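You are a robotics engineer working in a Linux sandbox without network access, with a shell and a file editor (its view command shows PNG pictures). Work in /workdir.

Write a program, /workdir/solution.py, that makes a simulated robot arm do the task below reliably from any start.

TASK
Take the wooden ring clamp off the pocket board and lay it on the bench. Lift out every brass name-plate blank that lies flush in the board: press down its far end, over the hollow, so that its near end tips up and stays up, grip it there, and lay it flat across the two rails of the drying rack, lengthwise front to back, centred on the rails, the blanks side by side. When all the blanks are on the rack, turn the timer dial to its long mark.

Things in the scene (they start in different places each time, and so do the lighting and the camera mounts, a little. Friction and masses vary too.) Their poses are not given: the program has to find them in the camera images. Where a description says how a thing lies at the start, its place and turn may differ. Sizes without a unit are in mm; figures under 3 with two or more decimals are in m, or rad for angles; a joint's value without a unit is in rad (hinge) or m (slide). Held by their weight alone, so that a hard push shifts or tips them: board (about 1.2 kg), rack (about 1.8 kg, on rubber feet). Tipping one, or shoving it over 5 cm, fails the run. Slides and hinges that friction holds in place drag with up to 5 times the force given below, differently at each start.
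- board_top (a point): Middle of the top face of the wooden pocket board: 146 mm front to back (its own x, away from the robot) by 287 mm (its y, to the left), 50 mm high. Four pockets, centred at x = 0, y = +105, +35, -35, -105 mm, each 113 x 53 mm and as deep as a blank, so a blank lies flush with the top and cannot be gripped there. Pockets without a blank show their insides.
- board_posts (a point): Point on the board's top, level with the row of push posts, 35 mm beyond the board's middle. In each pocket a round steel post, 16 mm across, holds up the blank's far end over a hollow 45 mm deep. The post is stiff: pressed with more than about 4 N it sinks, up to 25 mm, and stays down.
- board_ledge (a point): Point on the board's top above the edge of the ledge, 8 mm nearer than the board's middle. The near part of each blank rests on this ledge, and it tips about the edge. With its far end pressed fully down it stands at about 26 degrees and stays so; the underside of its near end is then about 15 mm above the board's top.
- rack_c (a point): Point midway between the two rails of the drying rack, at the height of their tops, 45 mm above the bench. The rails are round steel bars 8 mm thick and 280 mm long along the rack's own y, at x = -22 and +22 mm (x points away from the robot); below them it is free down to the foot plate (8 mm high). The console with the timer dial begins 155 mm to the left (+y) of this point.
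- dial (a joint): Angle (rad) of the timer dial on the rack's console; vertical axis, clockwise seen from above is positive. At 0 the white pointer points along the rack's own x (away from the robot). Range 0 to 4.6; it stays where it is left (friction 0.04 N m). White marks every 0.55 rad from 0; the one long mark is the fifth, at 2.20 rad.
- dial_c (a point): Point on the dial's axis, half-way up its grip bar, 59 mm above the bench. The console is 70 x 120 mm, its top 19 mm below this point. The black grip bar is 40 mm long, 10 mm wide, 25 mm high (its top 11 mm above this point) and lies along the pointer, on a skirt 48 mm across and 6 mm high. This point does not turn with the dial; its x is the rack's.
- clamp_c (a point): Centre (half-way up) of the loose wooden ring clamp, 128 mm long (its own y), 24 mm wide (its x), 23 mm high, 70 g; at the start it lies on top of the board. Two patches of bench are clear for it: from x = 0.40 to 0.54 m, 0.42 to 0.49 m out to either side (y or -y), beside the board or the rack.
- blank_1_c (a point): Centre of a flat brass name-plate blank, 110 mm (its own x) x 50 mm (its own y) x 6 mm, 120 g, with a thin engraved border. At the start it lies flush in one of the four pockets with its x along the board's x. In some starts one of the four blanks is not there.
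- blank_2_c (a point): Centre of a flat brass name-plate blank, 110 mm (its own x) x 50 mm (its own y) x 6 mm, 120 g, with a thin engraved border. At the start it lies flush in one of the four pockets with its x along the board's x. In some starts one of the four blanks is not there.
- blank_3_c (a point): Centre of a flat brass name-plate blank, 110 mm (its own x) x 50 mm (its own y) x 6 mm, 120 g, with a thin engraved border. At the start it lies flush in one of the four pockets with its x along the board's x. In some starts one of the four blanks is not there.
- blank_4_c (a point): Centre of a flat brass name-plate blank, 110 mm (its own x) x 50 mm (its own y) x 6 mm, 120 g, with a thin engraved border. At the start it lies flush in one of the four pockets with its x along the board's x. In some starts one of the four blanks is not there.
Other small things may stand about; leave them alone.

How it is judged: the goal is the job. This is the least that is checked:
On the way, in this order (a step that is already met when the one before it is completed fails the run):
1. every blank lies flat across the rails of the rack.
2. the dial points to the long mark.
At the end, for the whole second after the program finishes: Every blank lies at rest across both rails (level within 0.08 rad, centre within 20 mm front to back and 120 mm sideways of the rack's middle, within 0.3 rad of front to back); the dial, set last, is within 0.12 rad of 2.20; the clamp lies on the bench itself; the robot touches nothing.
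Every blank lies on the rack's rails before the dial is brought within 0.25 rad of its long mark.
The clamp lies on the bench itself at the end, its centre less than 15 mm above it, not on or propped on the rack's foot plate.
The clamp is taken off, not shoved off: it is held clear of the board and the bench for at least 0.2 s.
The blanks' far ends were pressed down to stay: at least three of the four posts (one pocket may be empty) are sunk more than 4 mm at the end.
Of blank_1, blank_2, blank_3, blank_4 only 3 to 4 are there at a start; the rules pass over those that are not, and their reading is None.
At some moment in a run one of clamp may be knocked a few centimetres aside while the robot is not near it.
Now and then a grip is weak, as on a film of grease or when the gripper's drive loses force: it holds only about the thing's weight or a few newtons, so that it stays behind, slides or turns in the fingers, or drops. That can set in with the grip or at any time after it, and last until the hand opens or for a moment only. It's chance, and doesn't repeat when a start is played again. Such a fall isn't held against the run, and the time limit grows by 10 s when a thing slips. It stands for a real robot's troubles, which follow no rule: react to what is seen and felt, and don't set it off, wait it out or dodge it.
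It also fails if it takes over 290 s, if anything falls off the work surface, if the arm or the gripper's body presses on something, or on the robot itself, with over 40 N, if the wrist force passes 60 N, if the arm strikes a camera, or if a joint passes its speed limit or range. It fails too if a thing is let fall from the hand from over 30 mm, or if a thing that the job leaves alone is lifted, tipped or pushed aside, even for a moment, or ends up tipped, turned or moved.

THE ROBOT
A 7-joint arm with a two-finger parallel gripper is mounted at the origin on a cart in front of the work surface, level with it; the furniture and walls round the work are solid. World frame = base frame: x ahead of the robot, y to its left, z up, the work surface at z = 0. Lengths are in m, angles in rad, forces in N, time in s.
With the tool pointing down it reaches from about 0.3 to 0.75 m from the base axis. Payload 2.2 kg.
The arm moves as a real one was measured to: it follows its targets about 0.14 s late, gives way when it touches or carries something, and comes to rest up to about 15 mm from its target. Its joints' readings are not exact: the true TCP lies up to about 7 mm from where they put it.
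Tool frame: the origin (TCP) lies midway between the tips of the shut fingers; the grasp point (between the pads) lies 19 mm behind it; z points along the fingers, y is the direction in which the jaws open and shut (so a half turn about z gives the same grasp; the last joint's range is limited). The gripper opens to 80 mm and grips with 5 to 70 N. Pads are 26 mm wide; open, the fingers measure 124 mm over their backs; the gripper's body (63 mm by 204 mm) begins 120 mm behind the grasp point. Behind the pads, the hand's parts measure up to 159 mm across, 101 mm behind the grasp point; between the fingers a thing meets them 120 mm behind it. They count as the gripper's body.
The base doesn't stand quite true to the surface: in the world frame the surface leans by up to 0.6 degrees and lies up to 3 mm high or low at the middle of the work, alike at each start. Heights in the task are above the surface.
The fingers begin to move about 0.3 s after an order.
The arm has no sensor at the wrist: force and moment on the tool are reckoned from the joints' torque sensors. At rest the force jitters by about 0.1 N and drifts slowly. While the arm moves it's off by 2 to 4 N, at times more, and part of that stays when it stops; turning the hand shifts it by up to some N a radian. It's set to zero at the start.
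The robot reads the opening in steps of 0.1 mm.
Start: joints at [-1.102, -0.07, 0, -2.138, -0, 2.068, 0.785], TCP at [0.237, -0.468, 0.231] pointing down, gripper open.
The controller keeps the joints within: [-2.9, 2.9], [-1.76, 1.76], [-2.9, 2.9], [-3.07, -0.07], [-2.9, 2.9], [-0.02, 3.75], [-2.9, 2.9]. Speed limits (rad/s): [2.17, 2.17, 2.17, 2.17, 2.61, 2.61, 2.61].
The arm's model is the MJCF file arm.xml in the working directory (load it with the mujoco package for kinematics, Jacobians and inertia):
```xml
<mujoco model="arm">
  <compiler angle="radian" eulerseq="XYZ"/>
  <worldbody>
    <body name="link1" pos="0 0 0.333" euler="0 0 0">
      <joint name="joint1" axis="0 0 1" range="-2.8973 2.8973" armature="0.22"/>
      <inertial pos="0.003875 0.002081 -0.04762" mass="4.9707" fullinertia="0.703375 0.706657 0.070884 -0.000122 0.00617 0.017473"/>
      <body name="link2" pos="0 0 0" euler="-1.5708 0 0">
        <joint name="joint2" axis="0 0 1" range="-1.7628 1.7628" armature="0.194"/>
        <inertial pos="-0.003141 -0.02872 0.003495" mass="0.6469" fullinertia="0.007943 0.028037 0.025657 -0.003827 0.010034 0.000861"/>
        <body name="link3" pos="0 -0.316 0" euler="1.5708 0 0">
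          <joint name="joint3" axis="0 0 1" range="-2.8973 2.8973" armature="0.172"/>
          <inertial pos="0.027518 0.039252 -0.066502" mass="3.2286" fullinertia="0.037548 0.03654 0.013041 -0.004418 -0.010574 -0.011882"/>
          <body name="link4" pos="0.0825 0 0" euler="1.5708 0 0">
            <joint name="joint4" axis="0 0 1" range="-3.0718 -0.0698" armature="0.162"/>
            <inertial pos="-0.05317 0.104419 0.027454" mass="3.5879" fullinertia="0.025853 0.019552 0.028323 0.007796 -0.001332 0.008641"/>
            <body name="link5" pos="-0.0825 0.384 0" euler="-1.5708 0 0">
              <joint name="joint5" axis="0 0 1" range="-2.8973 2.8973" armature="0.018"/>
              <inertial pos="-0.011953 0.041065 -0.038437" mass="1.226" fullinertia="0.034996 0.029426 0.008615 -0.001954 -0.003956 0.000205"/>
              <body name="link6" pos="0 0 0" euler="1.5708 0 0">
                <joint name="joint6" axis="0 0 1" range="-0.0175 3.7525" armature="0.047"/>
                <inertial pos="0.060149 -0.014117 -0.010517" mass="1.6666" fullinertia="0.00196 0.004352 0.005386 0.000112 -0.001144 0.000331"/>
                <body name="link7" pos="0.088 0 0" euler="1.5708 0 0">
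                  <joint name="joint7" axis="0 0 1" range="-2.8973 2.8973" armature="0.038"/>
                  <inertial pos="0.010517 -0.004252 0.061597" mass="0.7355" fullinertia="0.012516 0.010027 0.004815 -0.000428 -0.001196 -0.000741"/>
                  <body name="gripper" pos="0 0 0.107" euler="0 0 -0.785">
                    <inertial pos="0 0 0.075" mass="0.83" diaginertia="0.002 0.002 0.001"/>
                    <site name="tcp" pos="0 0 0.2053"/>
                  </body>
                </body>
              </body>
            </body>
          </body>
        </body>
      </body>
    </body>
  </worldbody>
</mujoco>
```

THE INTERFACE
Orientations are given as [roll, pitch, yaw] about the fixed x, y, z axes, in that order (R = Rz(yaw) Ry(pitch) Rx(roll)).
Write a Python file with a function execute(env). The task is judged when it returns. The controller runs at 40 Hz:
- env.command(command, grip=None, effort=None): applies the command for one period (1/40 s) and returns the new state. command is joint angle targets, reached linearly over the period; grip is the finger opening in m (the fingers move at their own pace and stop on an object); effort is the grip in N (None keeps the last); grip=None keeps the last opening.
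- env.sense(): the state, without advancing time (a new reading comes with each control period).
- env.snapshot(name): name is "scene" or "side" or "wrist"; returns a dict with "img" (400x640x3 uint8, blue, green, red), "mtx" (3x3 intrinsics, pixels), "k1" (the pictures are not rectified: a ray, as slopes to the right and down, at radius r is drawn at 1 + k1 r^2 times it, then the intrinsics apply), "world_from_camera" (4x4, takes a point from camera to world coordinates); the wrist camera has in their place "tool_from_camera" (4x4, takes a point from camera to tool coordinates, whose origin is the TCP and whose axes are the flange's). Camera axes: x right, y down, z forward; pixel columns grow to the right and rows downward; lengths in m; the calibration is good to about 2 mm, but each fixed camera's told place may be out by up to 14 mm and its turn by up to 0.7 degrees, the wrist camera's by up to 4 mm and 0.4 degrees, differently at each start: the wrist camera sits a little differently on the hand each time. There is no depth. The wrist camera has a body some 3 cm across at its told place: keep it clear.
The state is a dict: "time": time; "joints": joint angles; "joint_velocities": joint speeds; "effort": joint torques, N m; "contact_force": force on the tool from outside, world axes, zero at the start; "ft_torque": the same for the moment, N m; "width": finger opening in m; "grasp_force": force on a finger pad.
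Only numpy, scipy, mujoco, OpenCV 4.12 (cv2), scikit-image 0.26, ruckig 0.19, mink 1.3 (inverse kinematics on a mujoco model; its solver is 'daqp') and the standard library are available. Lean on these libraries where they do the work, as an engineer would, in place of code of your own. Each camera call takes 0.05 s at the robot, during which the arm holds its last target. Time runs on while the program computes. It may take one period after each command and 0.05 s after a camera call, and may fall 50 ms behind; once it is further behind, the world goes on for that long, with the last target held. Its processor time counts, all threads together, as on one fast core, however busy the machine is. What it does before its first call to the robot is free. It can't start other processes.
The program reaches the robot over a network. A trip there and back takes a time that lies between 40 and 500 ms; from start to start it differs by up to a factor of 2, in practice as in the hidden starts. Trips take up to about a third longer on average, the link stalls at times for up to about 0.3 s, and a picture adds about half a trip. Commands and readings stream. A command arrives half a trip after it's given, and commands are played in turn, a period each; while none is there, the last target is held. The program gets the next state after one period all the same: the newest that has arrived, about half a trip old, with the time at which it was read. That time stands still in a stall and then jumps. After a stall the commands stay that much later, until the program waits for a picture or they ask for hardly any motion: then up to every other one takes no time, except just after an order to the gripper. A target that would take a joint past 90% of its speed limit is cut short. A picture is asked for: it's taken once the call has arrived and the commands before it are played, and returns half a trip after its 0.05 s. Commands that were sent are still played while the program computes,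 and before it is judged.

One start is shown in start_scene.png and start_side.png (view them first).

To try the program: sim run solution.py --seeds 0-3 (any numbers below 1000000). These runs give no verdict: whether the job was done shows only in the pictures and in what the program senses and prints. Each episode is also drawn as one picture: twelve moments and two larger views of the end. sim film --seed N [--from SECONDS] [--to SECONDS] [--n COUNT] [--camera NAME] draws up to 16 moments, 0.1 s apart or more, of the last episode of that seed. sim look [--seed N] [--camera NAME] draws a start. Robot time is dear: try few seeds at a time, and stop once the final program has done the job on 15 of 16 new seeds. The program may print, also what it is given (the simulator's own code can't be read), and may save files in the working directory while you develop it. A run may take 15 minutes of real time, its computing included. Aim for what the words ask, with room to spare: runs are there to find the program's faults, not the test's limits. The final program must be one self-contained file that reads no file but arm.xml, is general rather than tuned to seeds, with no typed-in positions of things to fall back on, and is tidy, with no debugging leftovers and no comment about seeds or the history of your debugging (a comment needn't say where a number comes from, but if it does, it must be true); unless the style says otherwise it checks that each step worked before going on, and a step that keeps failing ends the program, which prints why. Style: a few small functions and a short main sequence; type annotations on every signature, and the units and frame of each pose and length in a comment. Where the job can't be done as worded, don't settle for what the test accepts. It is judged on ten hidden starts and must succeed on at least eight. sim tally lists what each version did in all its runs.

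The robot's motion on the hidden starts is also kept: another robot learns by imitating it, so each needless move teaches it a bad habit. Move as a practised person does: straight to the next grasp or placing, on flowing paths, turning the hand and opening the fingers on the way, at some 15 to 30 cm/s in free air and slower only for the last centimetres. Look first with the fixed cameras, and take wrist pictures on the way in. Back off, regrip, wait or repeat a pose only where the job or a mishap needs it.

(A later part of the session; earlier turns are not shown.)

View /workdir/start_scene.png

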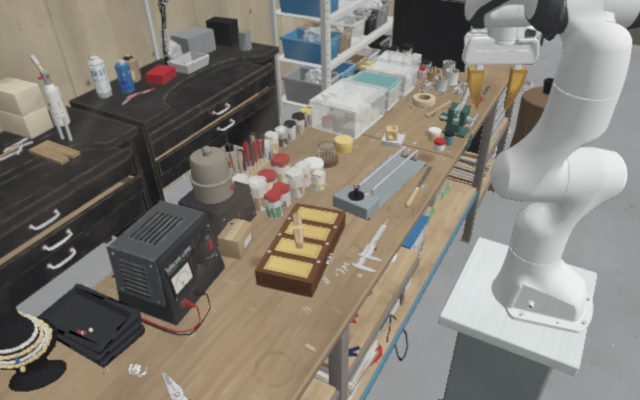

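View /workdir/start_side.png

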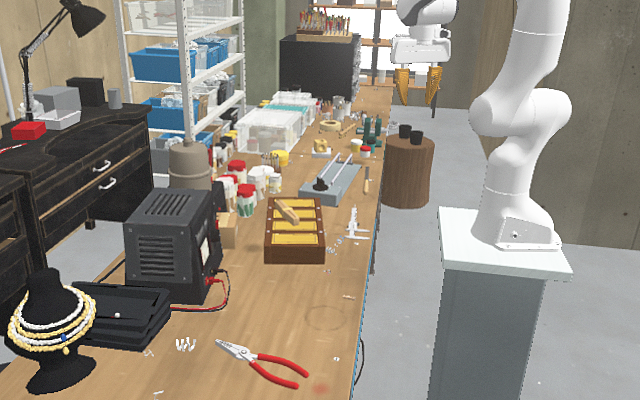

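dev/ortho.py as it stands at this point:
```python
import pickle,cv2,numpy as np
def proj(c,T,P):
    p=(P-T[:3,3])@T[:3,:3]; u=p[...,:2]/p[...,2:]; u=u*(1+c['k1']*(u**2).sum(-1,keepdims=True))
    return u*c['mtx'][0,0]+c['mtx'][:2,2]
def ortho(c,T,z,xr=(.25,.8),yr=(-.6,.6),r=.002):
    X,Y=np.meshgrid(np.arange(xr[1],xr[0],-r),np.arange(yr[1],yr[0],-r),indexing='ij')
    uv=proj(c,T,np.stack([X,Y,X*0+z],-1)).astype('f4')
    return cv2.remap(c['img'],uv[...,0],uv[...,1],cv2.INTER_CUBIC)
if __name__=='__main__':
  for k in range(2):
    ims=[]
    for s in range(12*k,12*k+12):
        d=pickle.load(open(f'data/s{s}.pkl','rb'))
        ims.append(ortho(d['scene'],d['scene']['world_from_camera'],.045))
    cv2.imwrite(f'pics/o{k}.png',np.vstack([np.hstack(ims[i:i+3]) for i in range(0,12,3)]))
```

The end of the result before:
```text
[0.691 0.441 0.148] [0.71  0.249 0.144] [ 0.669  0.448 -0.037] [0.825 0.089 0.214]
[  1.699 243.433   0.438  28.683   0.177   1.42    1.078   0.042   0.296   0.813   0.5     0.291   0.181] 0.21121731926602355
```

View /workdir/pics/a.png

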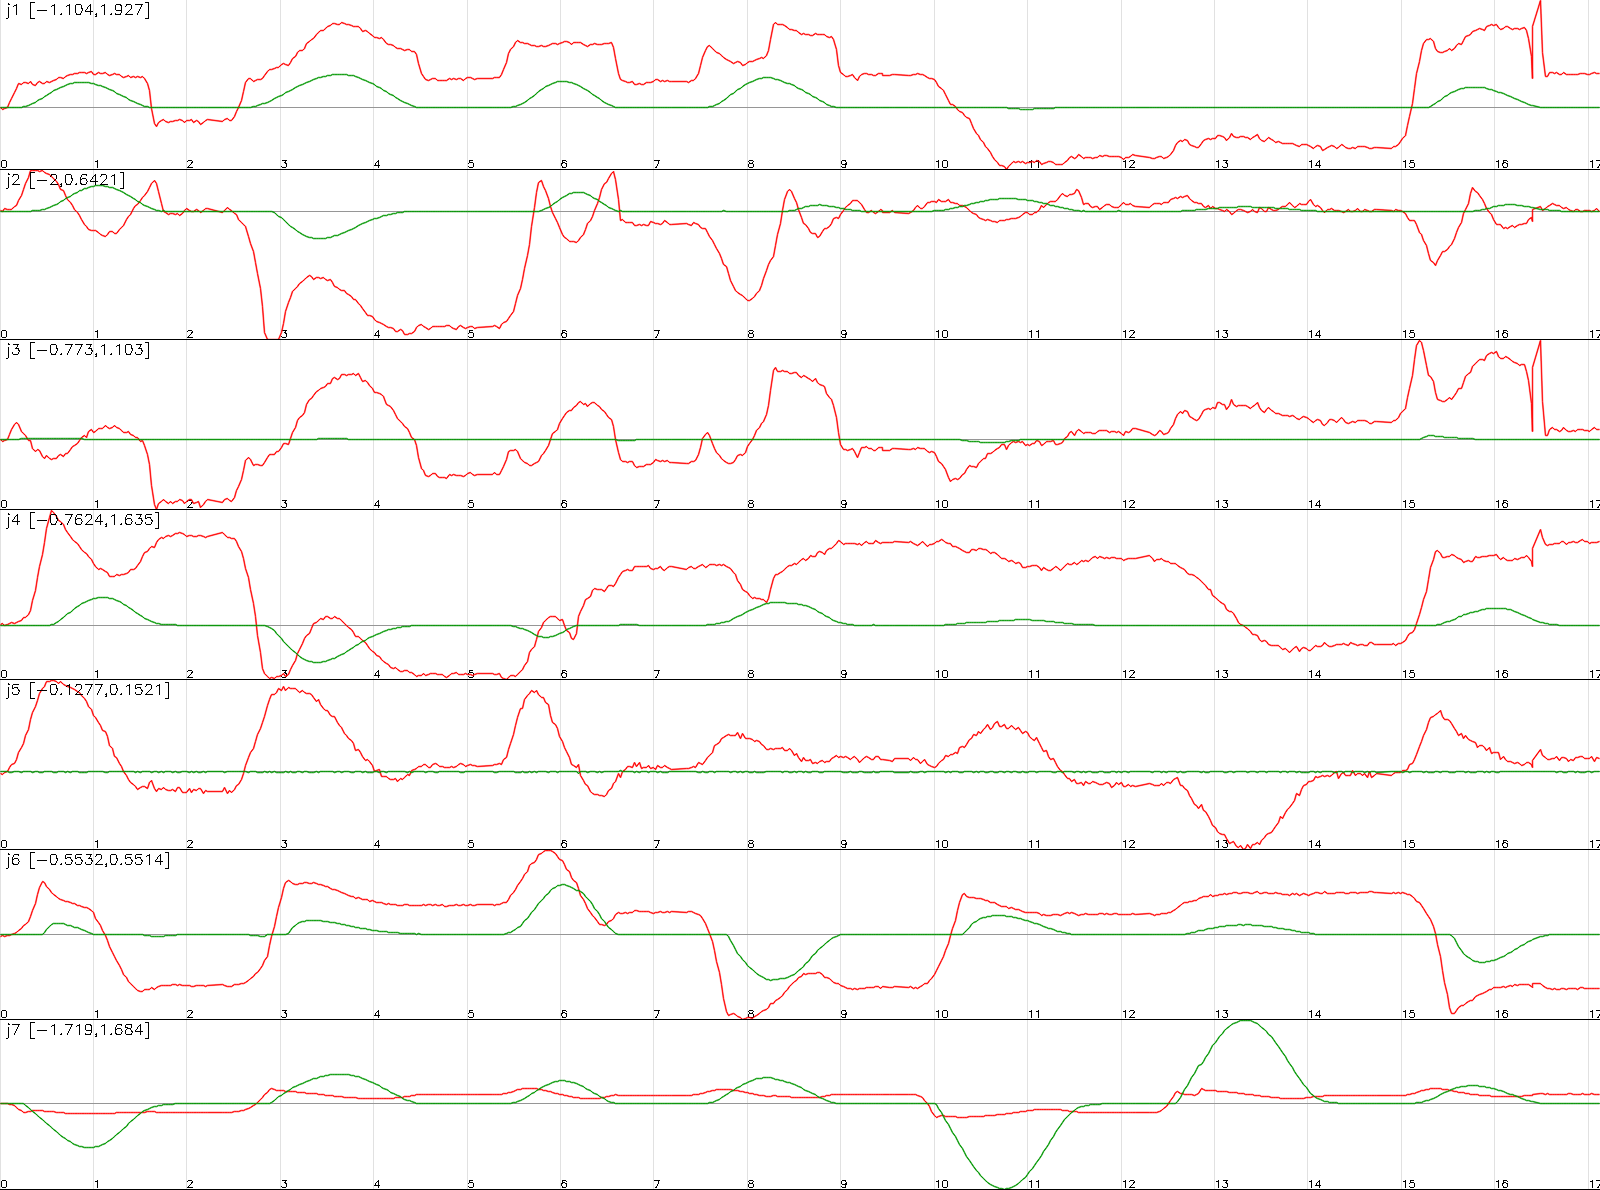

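```bash
cd /workdir; cat > dev/fing.py <<'E'
import sys; sys.path.insert(0,'dev')
from ortho import *
ims=[];big=[]
for s in range(24):
    c=pickle.load(open(f'data/s{s}.pkl','rb'))['wrist']; big.append(cv2.resize(c['img'],None,fx=.7,fy=.7,interpolation=cv2.INTER_AREA))
    im=cv2.resize(c['img'][205:285,230:390],None,fx=3,fy=3,interpolation=cv2.INTER_CUBIC)
    for u in proj(c,c['tool_from_camera'],np.array([[x,y,0] for x in(-.013,.013) for y in (-.0402,.0402)])):
        cv2.circle(im,tuple(((u-[230,205]+.5)*3).astype(int).tolist()),2,(0,0,255),-1)
    ims.append(im)
cv2.imwrite('pics/a.png',np.vstack([np.hstack(ims[i:i+4]) for i in range(0,24,4)]))
cv2.imwrite('pics/b.png',np.vstack([np.hstack(big[i:i+4]) for i in range(0,24,4)]))
E
python dev/fing.py
```

View /workdir/pics/a.png

View /workdir/pics/b.png

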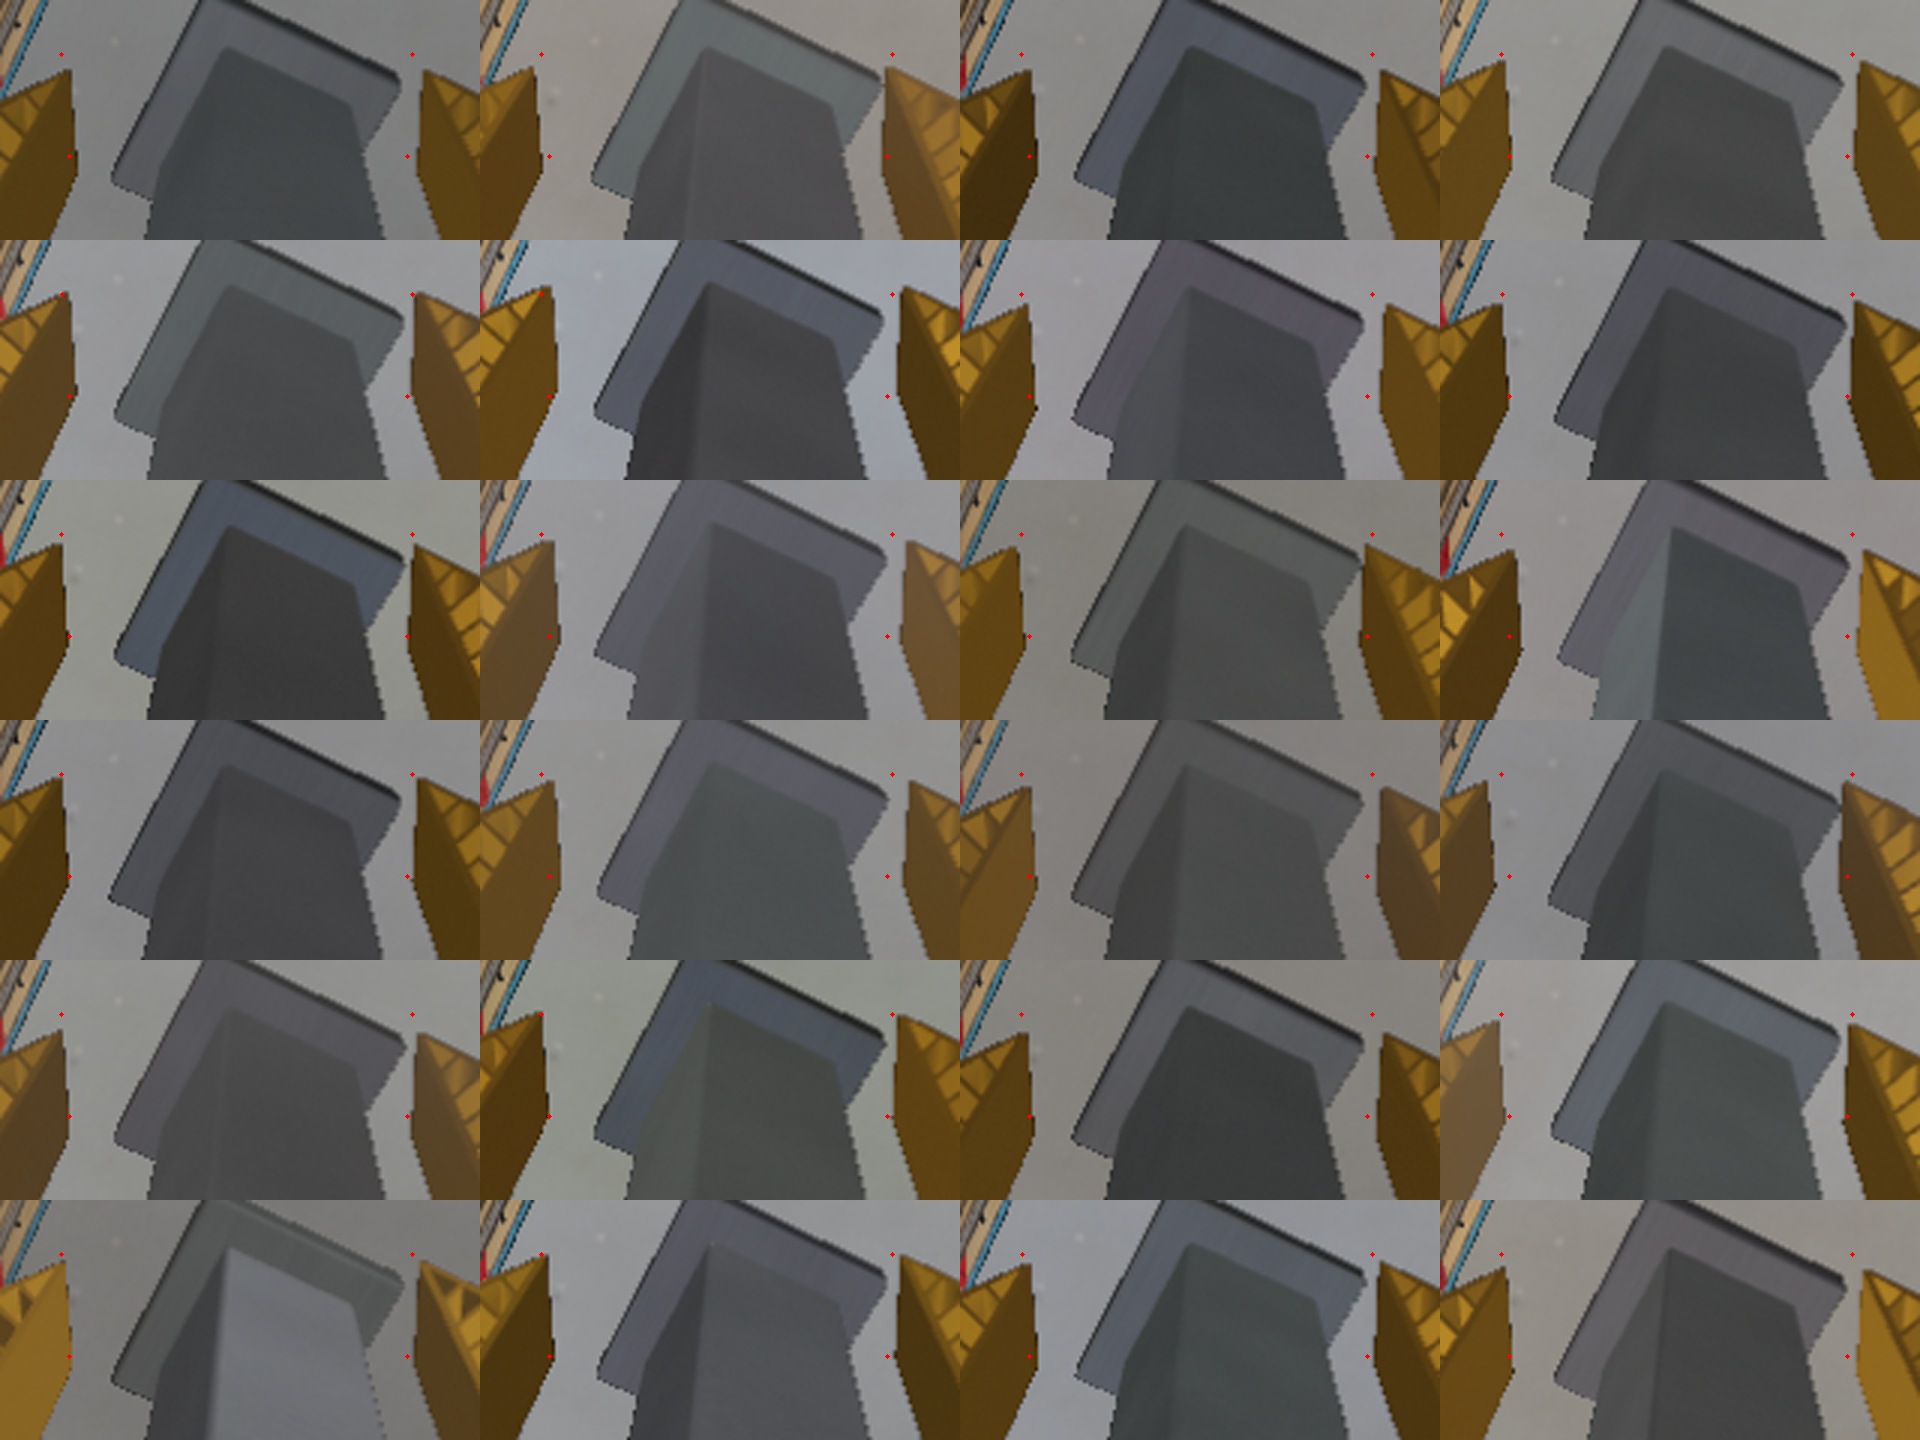

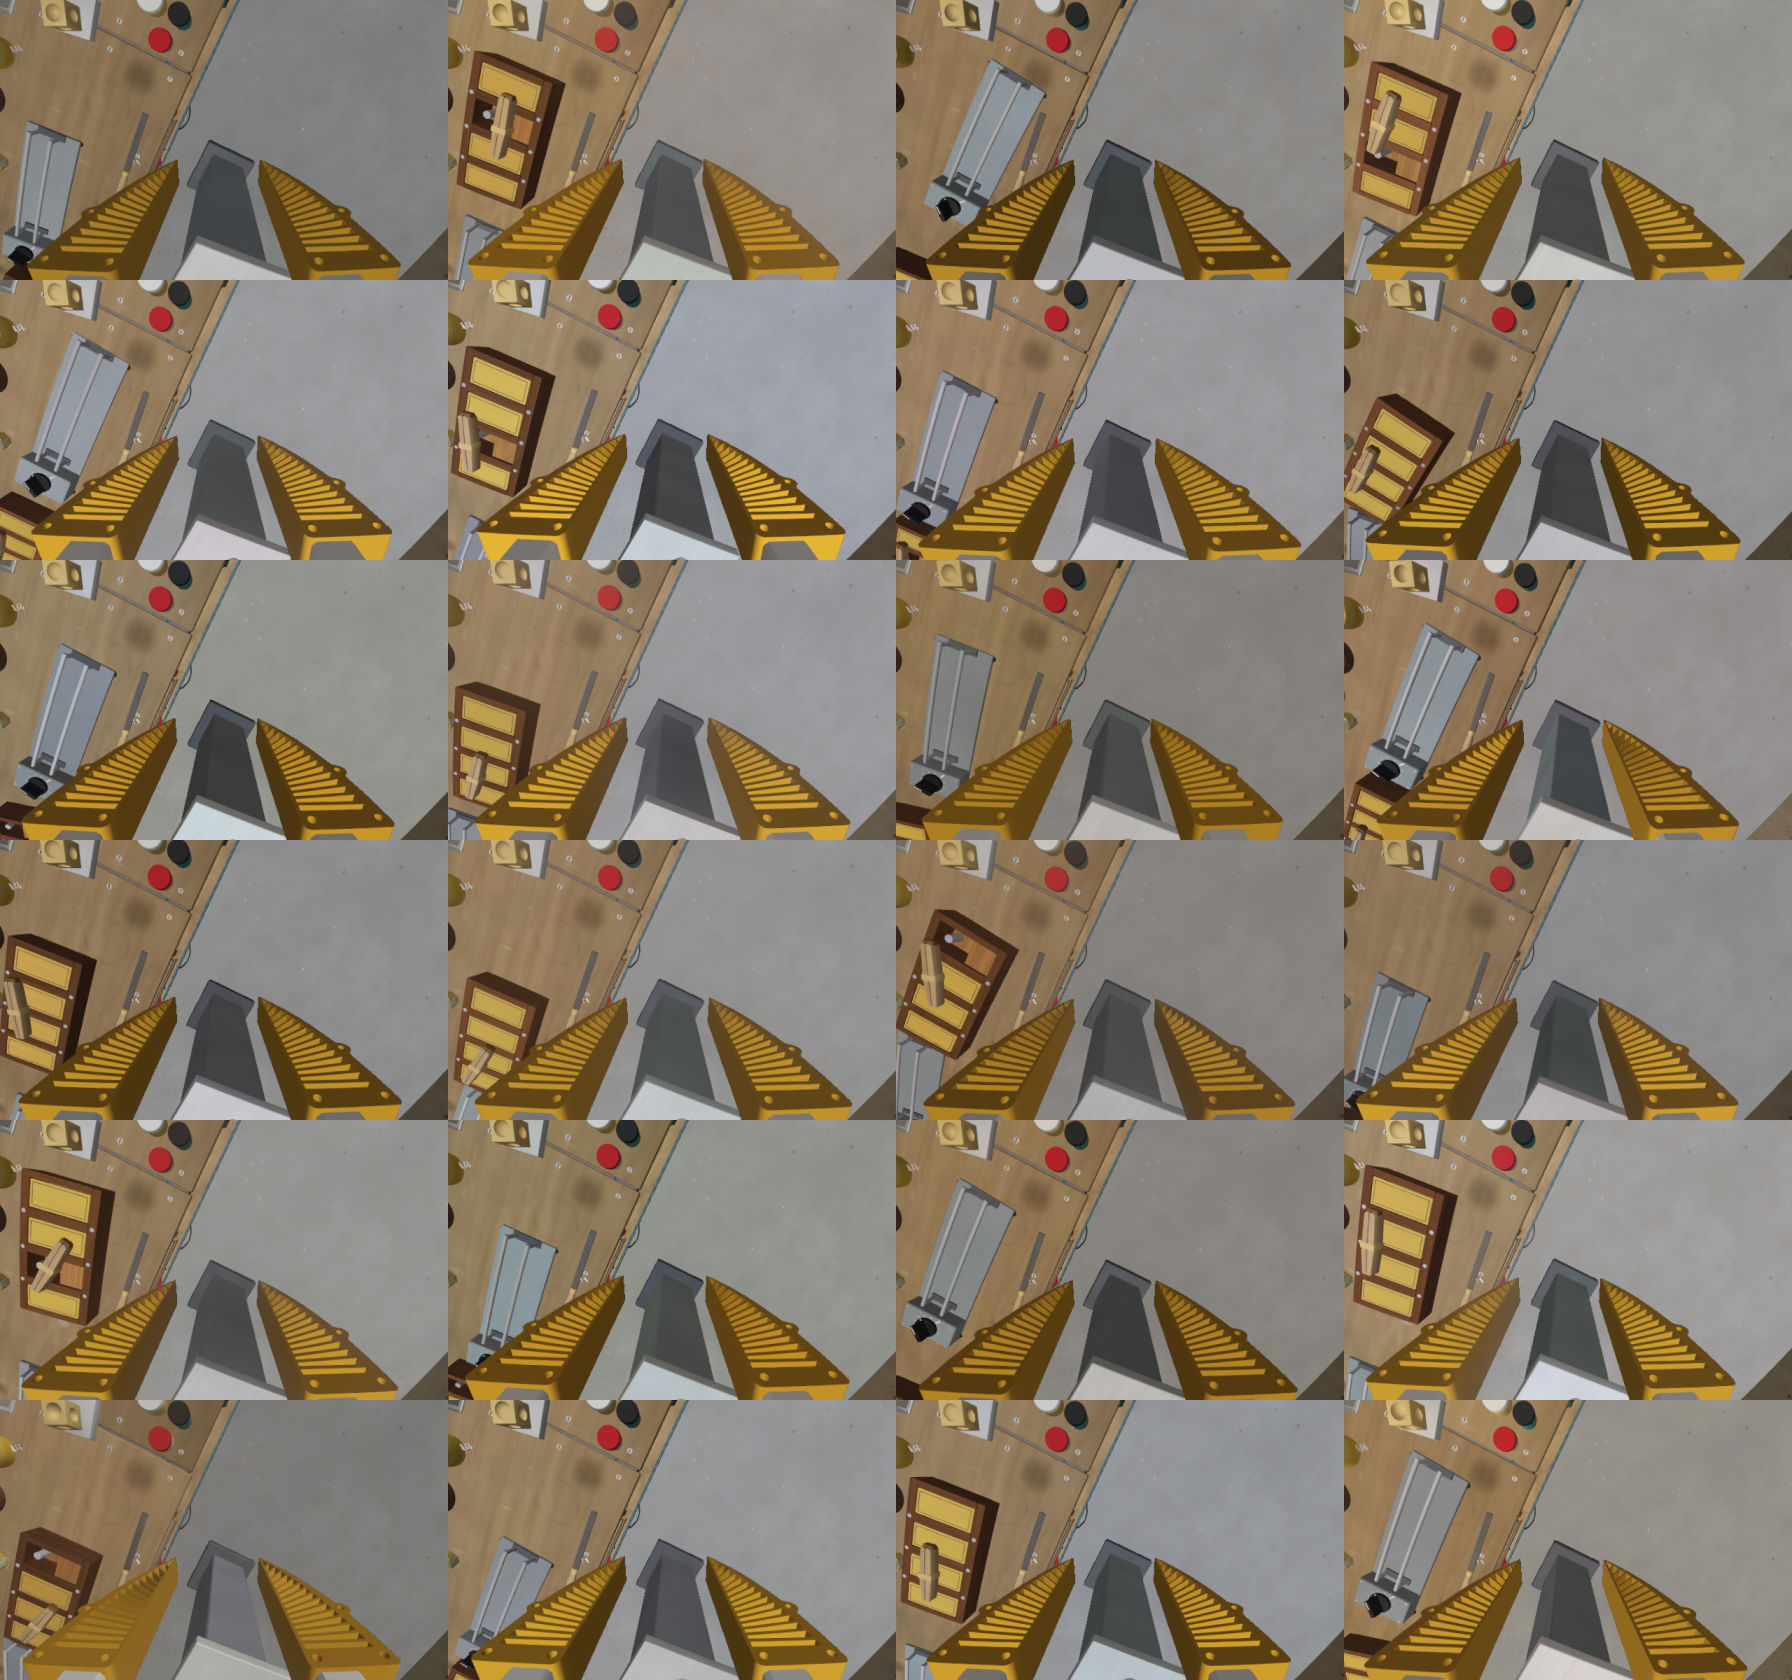

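```bash
cd /workdir; cat > dev/v0.py <<'E'
from dataclasses import dataclass
import cv2, numpy as np
from scipy.optimize import least_squares
from scipy.spatial.transform import Rotation
cv2.setNumThreads(1)
def frame(x=0,y=0,z=0,roll=0,pitch=0,yaw=0):
    T=np.eye(4); T[:3,:3]=Rotation.from_euler('xyz',[roll,pitch,yaw]).as_matrix(); T[:3,3]=x,y,z; return T
def coords(T): return np.r_[T[:3,3],Rotation.from_matrix(T[:3,:3]).as_euler('xyz')]
def apply(T,P): return P@T[:3,:3].T+T[:3,3]
def box(size,centre=(0,0,0)): return (np.array(list(np.ndindex(2,2,2)))-.5)*size+centre
@dataclass
class View:
    img:object; mtx:object; k1:float; camera:object
    def project(s,P):
        p=(P-s.camera[:3,3])@s.camera[:3,:3]; u=(p[...,:2]/p[...,2:].clip(.01)).clip(-1.8,1.8)
        return u*(1+s.k1*(u**2).sum(-1,keepdims=True))*s.mtx[0,0]+s.mtx[:2,2]
    def sample(s,uv): return cv2.remap(s.img,uv.astype('f4'),None,cv2.INTER_LINEAR,borderValue=(np.nan,)*3)
def outline(view,solids,pose):
    P=[];N=[]
    for c in solids:
        uv=view.project(apply(pose,c)); h=cv2.convexHull(uv.astype('f4'),returnPoints=False).ravel()
        for a,b in zip(h,np.roll(h,-1)):
            d=uv[b]-uv[a]; L=np.hypot(*d); p=np.linspace(c[a],c[b],int(L/4)+2)[1:-1]
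            P.append(p); N.append(np.tile([d[1]/L,-d[0]/L],(len(p),1)))
    return np.vstack(P),np.vstack(N)
def fit(view,tint,solids,guess,slack,reaches=(14,6,3)):
    d=np.zeros(6); slack=np.array(slack); pose=guess
    for reach in reaches:
        P,N=outline(view,solids,pose); st=np.arange(-reach-1,reach+1.1,.5)
        rays=view.project(apply(pose,P))[:,None]+st[:,None]*N[:,None]
        pr=tint(view.sample(rays)); drop=np.nan_to_num(pr[:,:-4]-pr[:,4:]); ok=drop.max(1)>.25
        edge=rays[np.arange(len(P)),drop.argmax(1)+2]
        def miss(d): return ((view.project(apply(guess@frame(*d*slack),P))-edge)*N).sum(1)[ok]
        d=least_squares(lambda d:np.r_[np.arctan(miss(d)*3/reach),d],d,method='lm',ftol=1e-3).x
        pose=guess@frame(*d*slack)
    return pose,(abs(miss(d))<1.5).sum()/max(np.isfinite(pr).all(1).sum(),20)
def mk(c,tool=None):
    return View(c['img'].astype('f4'),c['mtx'],c['k1'],c['world_from_camera'] if 'world_from_camera' in c else tool@c['tool_from_camera'])
def draw(im,view,solids,pose,col=(0,0,255),k=1):
    P,N=outline(view,solids,pose)
    for u in view.project(apply(pose,P)): cv2.circle(im,tuple(((u+.5)*k).astype(int).tolist()),0 if k<2 else 1,col,-1)
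E
cat > dev/fing2.py <<'E'
import sys; sys.path.insert(0,'dev')
from v0 import *
import pickle,time
np.set_printoptions(precision=2,suppress=True,linewidth=150)
l,p=pickle.load(open('data/ex0.pkl','rb')); print([(round(s['time'],2),round(s['width'],3)) for a,s in l if 12.3<s['time']<16.5][::6])
FLIP=np.diag([1,-1,-1,1.])
V=[mk(pickle.load(open(f'data/s{s}.pkl','rb'))['wrist'],FLIP) for s in range(24)]
tint=lambda c:(c[...,2]-c[...,0])/(c[...,2]+10)*2
def fingers(g,w=.0805):
    F=np.array([[sx*x,y,z] for x,t,z in((g[0],g[1],0),(g[2],g[3],.05),(g[4],g[5],.1)) for sx in(-1,1) for y in(0,t)])+[0,w/2+g[6],0]
    return [F,F*[1,-1,1]]
g=np.array([.0115,.0005,.012,.021,.013,.036,0])
poses=[np.eye(4)]*24
for it,reach in enumerate((25,15,8,5,4,4)):
    data=[]
    for v,T in zip(V,poses):
        for k,c in enumerate(fingers(g)):
            uv=v.project(apply(T,c)); h=cv2.convexHull(uv.astype('f4'),returnPoints=False).ravel()
            W=[];N=[]
            for a,b in zip(h,np.roll(h,-1)):
                if c[a,2]==c[b,2]==.1: continue
                d=uv[b]-uv[a];L=np.hypot(*d);w=np.linspace(np.eye(12)[a],np.eye(12)[b],int(L/4)+2)[1:-1];W.append(w);N.append(np.tile([d[1]/L,-d[0]/L],(len(w),1)))
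            W=np.vstack(W);N=np.vstack(N);rays=v.project(apply(T,W@c))[:,None]+np.arange(-reach,reach+.1,.5)[:,None]*N[:,None]
            pr=tint(v.sample(rays));dr=np.nan_to_num(pr[:,:-4]-pr[:,4:]);ok=dr.max(1)>.25
            data.append((v,T,k,W[ok],N[ok],rays[np.arange(len(W)),dr.argmax(1)+2][ok]))
    def res(g):
        F=fingers(g); return np.concatenate([((v.project(apply(T,W@F[k]))-e)*N).sum(1) for v,T,k,W,N,e in data])
    r=least_squares(res,g,loss='cauchy',f_scale=reach/4,x_scale=1e-3);g=r.x
    t=time.time();out=[fit(v,tint,fingers(g),np.eye(4),[.002]*3+[.002]*3) for v in V]
    X=np.array([coords(o[0]) for o in out]);print(g*1e3,np.median(abs(r.fun)),X.mean(0)*1e3,(time.time()-t)/24)
    poses=[frame(*x) for x in X-X.mean(0)]
print(np.c_[X*1e3,[o[1] for o in out]])
ims=[]
for i in(0,5,15,20):
    im=cv2.resize(V[i].img.astype('u1'),None,fx=2,fy=2);draw(im,V[i],fingers(g),out[i][0],k=2);ims.append(im[420:])
cv2.imwrite('pics/a.png',np.vstack(ims))
E
python dev/fing2.py
```

View /workdir/pics/a.png

```text
[(12.31, 0.08), (12.46, 0.08), (12.61, 0.08), (12.76, 0.072), (12.91, 0.057), (13.06, 0.042), (13.21, 0.027), (13.36, 0.012), (13.51, 0.001), (13.66, 0.0), (13.81, 0.0), (13.96, 0.0), (14.11, 0.0), (14.26, 0.0), (14.41, 0.0), (14.56, 0.0), (14.71, 0.0), (14.99, 0.0), (15.14, 0.0), (15.29, 0.005), (15.44, 0.019), (15.59, 0.034), (15.74, 0.048), (15.89, 0.05), (16.04, 0.05), (16.19, 0.05), (16.34, 0.05), (16.49, 0.05)]
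[18.65 -7.85  3.81 35.02 18.11 29.97  1.5 ] 2.4284198737664813 [-1.03 -1.35  0.86  0.05  0.96 -0.26] 0.009508609771728516
[13.86 -0.74 26.04  5.89 17.14 33.15  0.77] 1.3278898500644662 [-1.84 -1.35  1.06  1.23  1.21  0.24] 0.008962899446487427
[11.68 -2.54 21.17  6.14 20.09 27.18  2.53] 1.3959861064384391 [-0.39 -0.63  0.   -0.38  1.08  1.27] 0.008515546719233194
[11.42 -1.85 18.8  10.95 18.91 29.98  1.66] 1.2536337085990938 [ 0.03 -0.74  1.16 -0.79  0.64  1.16] 0.0079880952835083
[10.2  -3.13 21.27  7.2  21.3  24.85  2.72] 1.0421887623727895 [-0.32 -0.52 -0.04  0.34  0.5   1.64] 0.009447683890660604
[10.39 -3.15 21.22  7.14 21.18 25.31  2.73] 1.0116590687275464 [-0.43 -0.55 -0.19  0.11  0.48  1.63] 0.009963363409042358
[[-2.11 -2.07 -0.3   2.03  0.91  2.6   0.73]
 [-1.3   2.15 -1.15  0.67  1.02  2.15  0.52]
 [-2.85 -1.14 -1.85 -0.53  0.38  1.43  0.63]
 [ 0.57 -0.88  1.84  0.79  0.67  1.83  0.6 ]
 [ 1.25 -0.96 -0.67 -0.04  0.19  1.87  0.59]
 [ 3.12 -1.73  0.21 -1.03 -0.07  0.86  0.61]
 [-0.19 -2.08  1.48  1.31  0.68  1.62  0.71]
 [ 0.12  0.3   0.18 -0.3   1.16  1.4   0.52]
 [-0.77  0.9  -0.61 -1.24  1.1   0.77  0.53]
 [-0.03 -2.37 -0.64  0.05 -0.2   1.8   0.62]
 [-2.15  1.98 -4.12  1.47  0.95  2.55  0.56]
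 [-3.08 -1.71 -2.86 -0.07  0.28  1.94  0.61]
 [ 1.55 -0.4   2.44  0.21  0.73  1.    0.61]
 [-0.06 -2.78  0.52 -0.67 -0.69  1.37  0.62]
 [-1.75 -1.71 -0.97  0.81  0.29  1.93  0.66]
 [ 0.83  3.28  0.73  1.39  1.61  2.08  0.52]
 [-1.83  0.09  1.25 -0.47  0.71  1.68  0.66]
 [ 1.79 -0.06  0.14  0.43 -0.75  1.7   0.54]
 [-2.1  -1.2   1.52  0.13  0.11  1.61  0.69]
 [-0.8   1.6  -1.52 -0.78  0.67  1.34  0.62]
 [ 0.12 -1.01  0.09  0.93  0.58  1.99  0.59]
 [ 1.49 -0.88  0.01 -1.31  0.35  0.97  0.54]
 [-1.22 -1.4  -2.4  -0.33  0.51  1.3   0.58]
 [-0.86 -1.07  2.14 -0.82  0.42  1.36  0.71]]
```

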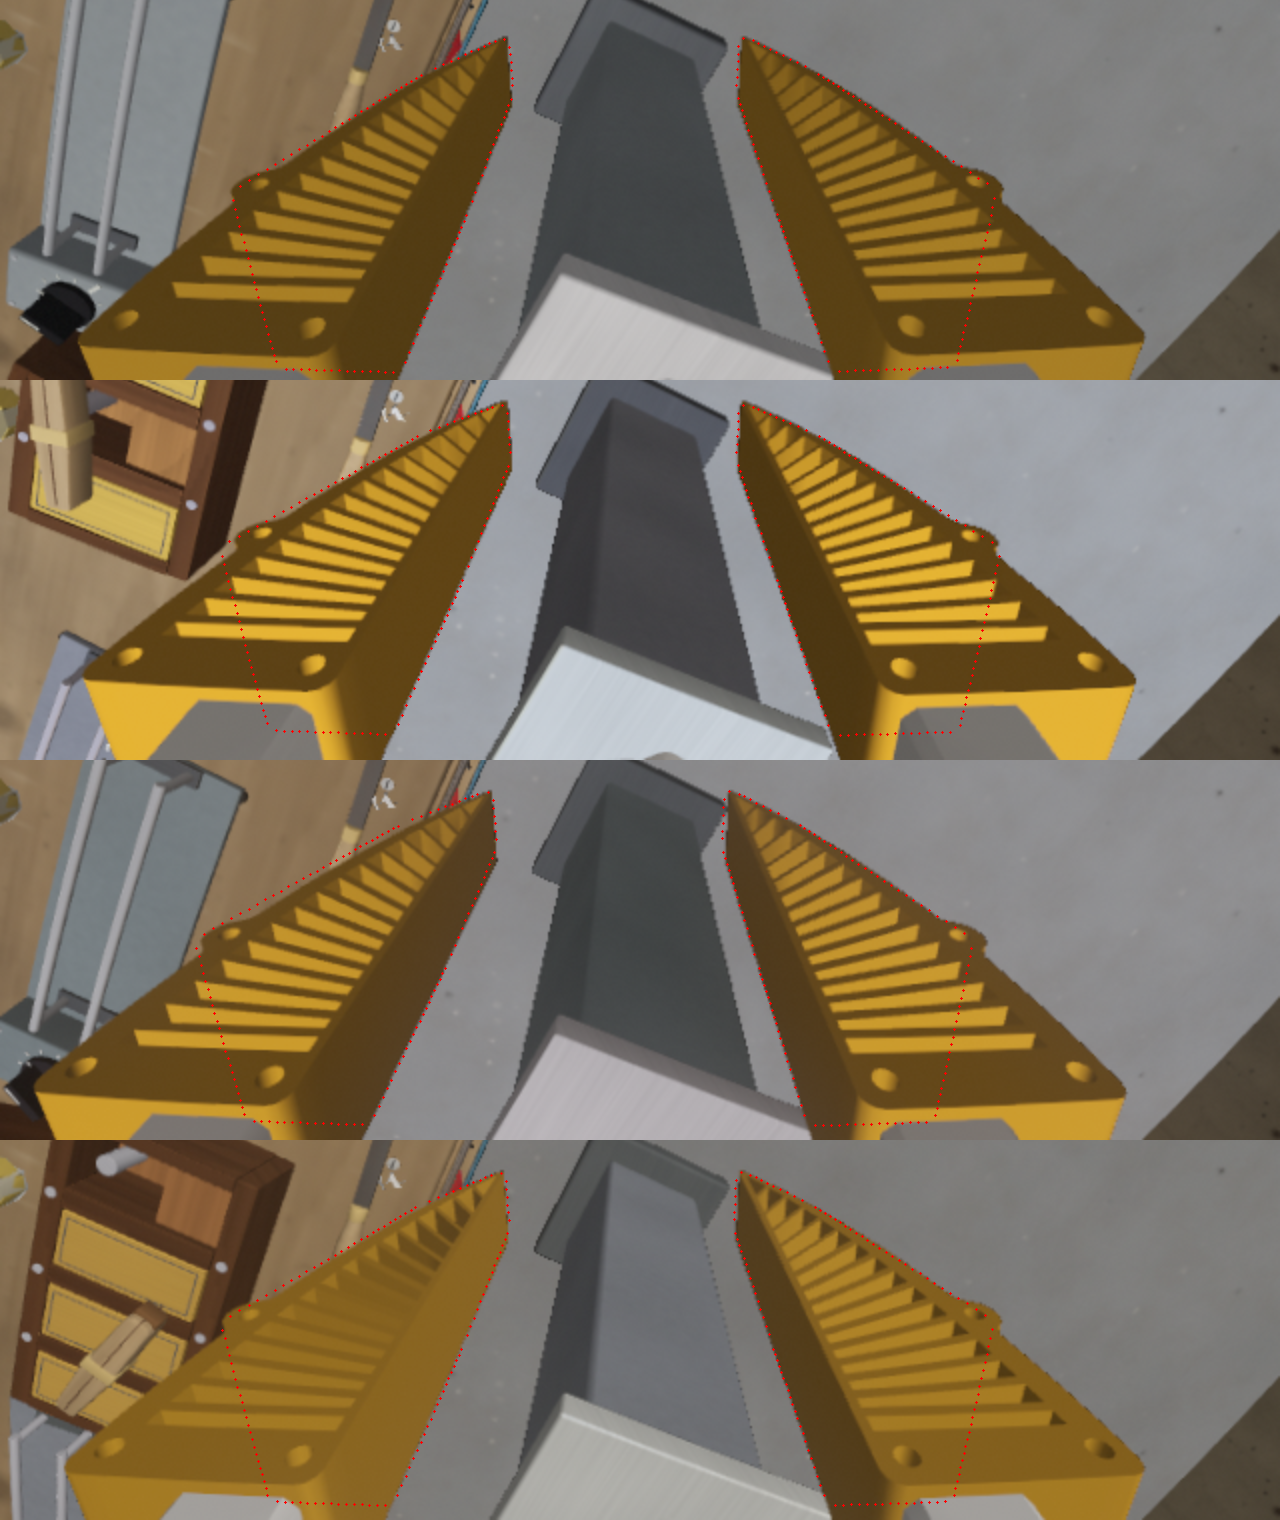

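```bash
cd /workdir; python - <<'E'
import re
s=open('dev/fing2.py').read()
s=re.sub(r"def fingers.*?poses=","""
v=V[0]
for u,x in(((371,228),.012),((420,254),.012),((475,291),.012),((572,378),.013),((253,228),.012),((40,382),.013),((369,260),-.012),((416,400),-.013),((200,400),-.013)):
    n=cv2.undistortPoints(np.array([[u]],float),v.mtx,np.array([v.k1,0,0,0])).ravel(); r=v.camera[:3,:3]@np.r_[n,1]; o=v.camera[:3,3]+[.002,.002,0]; print(u,(o+r*(x-o[0])/r[0])*1e3)
def fingers(g,w=.0805):
    F=np.array([[sx*x,y,z] for x,t,z in((g[0],g[1],0),((g[0]+g[4])/2,g[3],.05),(g[4],g[5],.1)) for sx in(-1,1) for y in(0,t)])+[0,w/2+g[6],0]
    return [F,F*[1,-1,1]]
g=np.array([.0115,.001,.012,.03,.016,.05,0])
poses=""",s,1,flags=re.S).replace('(25,15,8,5,4,4)','(20,15,8,5,4,4,4)').replace("(c[...,2]-c[...,0])/(c[...,2]+10)*2","(c[...,1]-c[...,0])/(c[...,1]+10)*2")
open('dev/fing2.py','w').write(s)
E
python dev/fing2.py 2>&1 | tail -42
```

View /workdir/pics/a.png

```text
[(12.31, 0.08), (12.46, 0.08), (12.61, 0.08), (12.76, 0.072), (12.91, 0.057), (13.06, 0.042), (13.21, 0.027), (13.36, 0.012), (13.51, 0.001), (13.66, 0.0), (13.81, 0.0), (13.96, 0.0), (14.11, 0.0), (14.26, 0.0), (14.41, 0.0), (14.56, 0.0), (14.71, 0.0), (14.99, 0.0), (15.14, 0.0), (15.29, 0.005), (15.44, 0.019), (15.59, 0.034), (15.74, 0.048), (15.89, 0.05), (16.04, 0.05), (16.19, 0.05), (16.34, 0.05), (16.49, 0.05)]
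(371, 228) [ 12.   -40.6    2.41]
(420, 254) [ 12.   -61.02  41.4 ]
(475, 291) [ 12.   -73.36  77.27]
(572, 378) [ 13.   -78.54 123.73]
(253, 228) [12.   39.92  2.37]
(40, 382) [ 13.    75.7  125.45]
(369, 260) [-12.   -40.39   2.93]
(416, 400) [-13.   -39.97 108.05]
(200, 400) [-13.    38.41 108.18]
[ 16.59 -11.95 -81.28  11.35  16.72  33.57   0.87] 2.337860618504619 [-0.52 -1.27  2.07 -0.24  0.98 -0.33] 0.009727388620376587
[ 11.76  -3.4  -78.19 -16.16  18.65  30.59   2.02] 1.2183727222404244 [ 0.68 -0.66  1.77  0.32  0.39  0.99] 0.00982533891995748
[ 13.07   0.44 288.88 -11.82  11.94  44.66  -0.33] 1.2419055040359566 [ 1.28 -1.04  4.88 -0.03 -0.05 -0.37] 0.011696219444274902
[   1.11   20.73 3022.42   -9.5    12.06   44.77   -0.5 ] 0.9478857778016758 [ 1.38 -0.65  3.76 -0.   -1.63 -1.1 ] 0.01108930508295695
[   3.05   19.65 3292.37   -6.98   10.68   45.46   -0.87] 0.6738880694382992 [ 0.67 -0.72  2.4   0.01 -0.26 -1.27] 0.00983897844950358
[ 4.73e+00  1.64e+01  1.77e+09 -4.99e+00  1.15e+01  4.37e+01 -4.04e-01] 0.7981499992323303 [ 0.79 -0.82  3.05  0.15 -0.49 -1.25] 0.00981144110361735
[ 6.11e+00  1.33e+01  7.74e+12 -3.26e+00  1.40e+01  3.99e+01 -2.53e-02] 0.9139786989789859 [ 1.15 -0.97  4.71  0.1  -1.21 -1.24] 0.010111918052037558
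[[-1.21 -2.36  1.41  1.52  0.42 -0.15  0.48]
 [ 0.42  1.51  5.92  1.53 -1.72  0.14  0.56]
 [-0.89 -1.68  5.02 -2.58 -1.51 -3.04  0.56]
 [ 2.25 -1.2   6.87  1.84 -1.33 -0.01  0.56]
 [ 2.27 -1.16  0.27  1.97 -0.38  0.85  0.61]
 [ 4.38 -2.03  1.63 -1.1  -0.83 -2.49  0.58]
 [ 0.75 -2.29  2.98  1.18  0.51  0.05  0.5 ]
 [ 1.68 -0.12  5.73  0.9  -1.22  0.29  0.57]
 [ 1.03  0.13  6.09 -2.44 -1.75 -3.91  0.58]
 [ 2.22 -2.74  6.68 -0.14 -2.22 -1.42  0.55]
 [-0.45  1.41  2.86  2.41 -1.38  0.56  0.55]
 [-1.19 -2.28  3.81 -2.76 -1.6  -2.87  0.59]
 [ 3.21 -0.75  7.54  1.16 -2.15 -0.94  0.57]
 [ 2.13 -3.27  7.47 -1.81 -2.46 -2.58  0.56]
 [ 0.38 -1.99  6.31  1.6  -2.   -0.43  0.57]
 [ 2.45  2.46  7.39  1.43 -1.75 -1.37  0.57]
 [-1.29 -0.25  1.8   0.09  0.53 -0.92  0.47]
 [ 4.34 -0.53  7.42 -2.5  -1.93 -3.85  0.57]
 [-1.34 -1.46  2.65  0.19  0.57 -1.59  0.45]
 [ 1.15  0.91  5.42 -1.24 -2.22 -3.63  0.53]
 [ 2.12 -1.32  6.42  1.72 -1.85  0.42  0.6 ]
 [ 3.15 -1.35  5.66 -1.28 -2.31 -1.85  0.58]
 [ 0.43 -1.69  3.65  0.84 -1.85  0.18  0.57]
 [-0.3  -1.23  2.05 -0.18  1.41 -1.08  0.47]]
<stdin>:3: DeprecationWarning: 'count' is passed as positional argument
```

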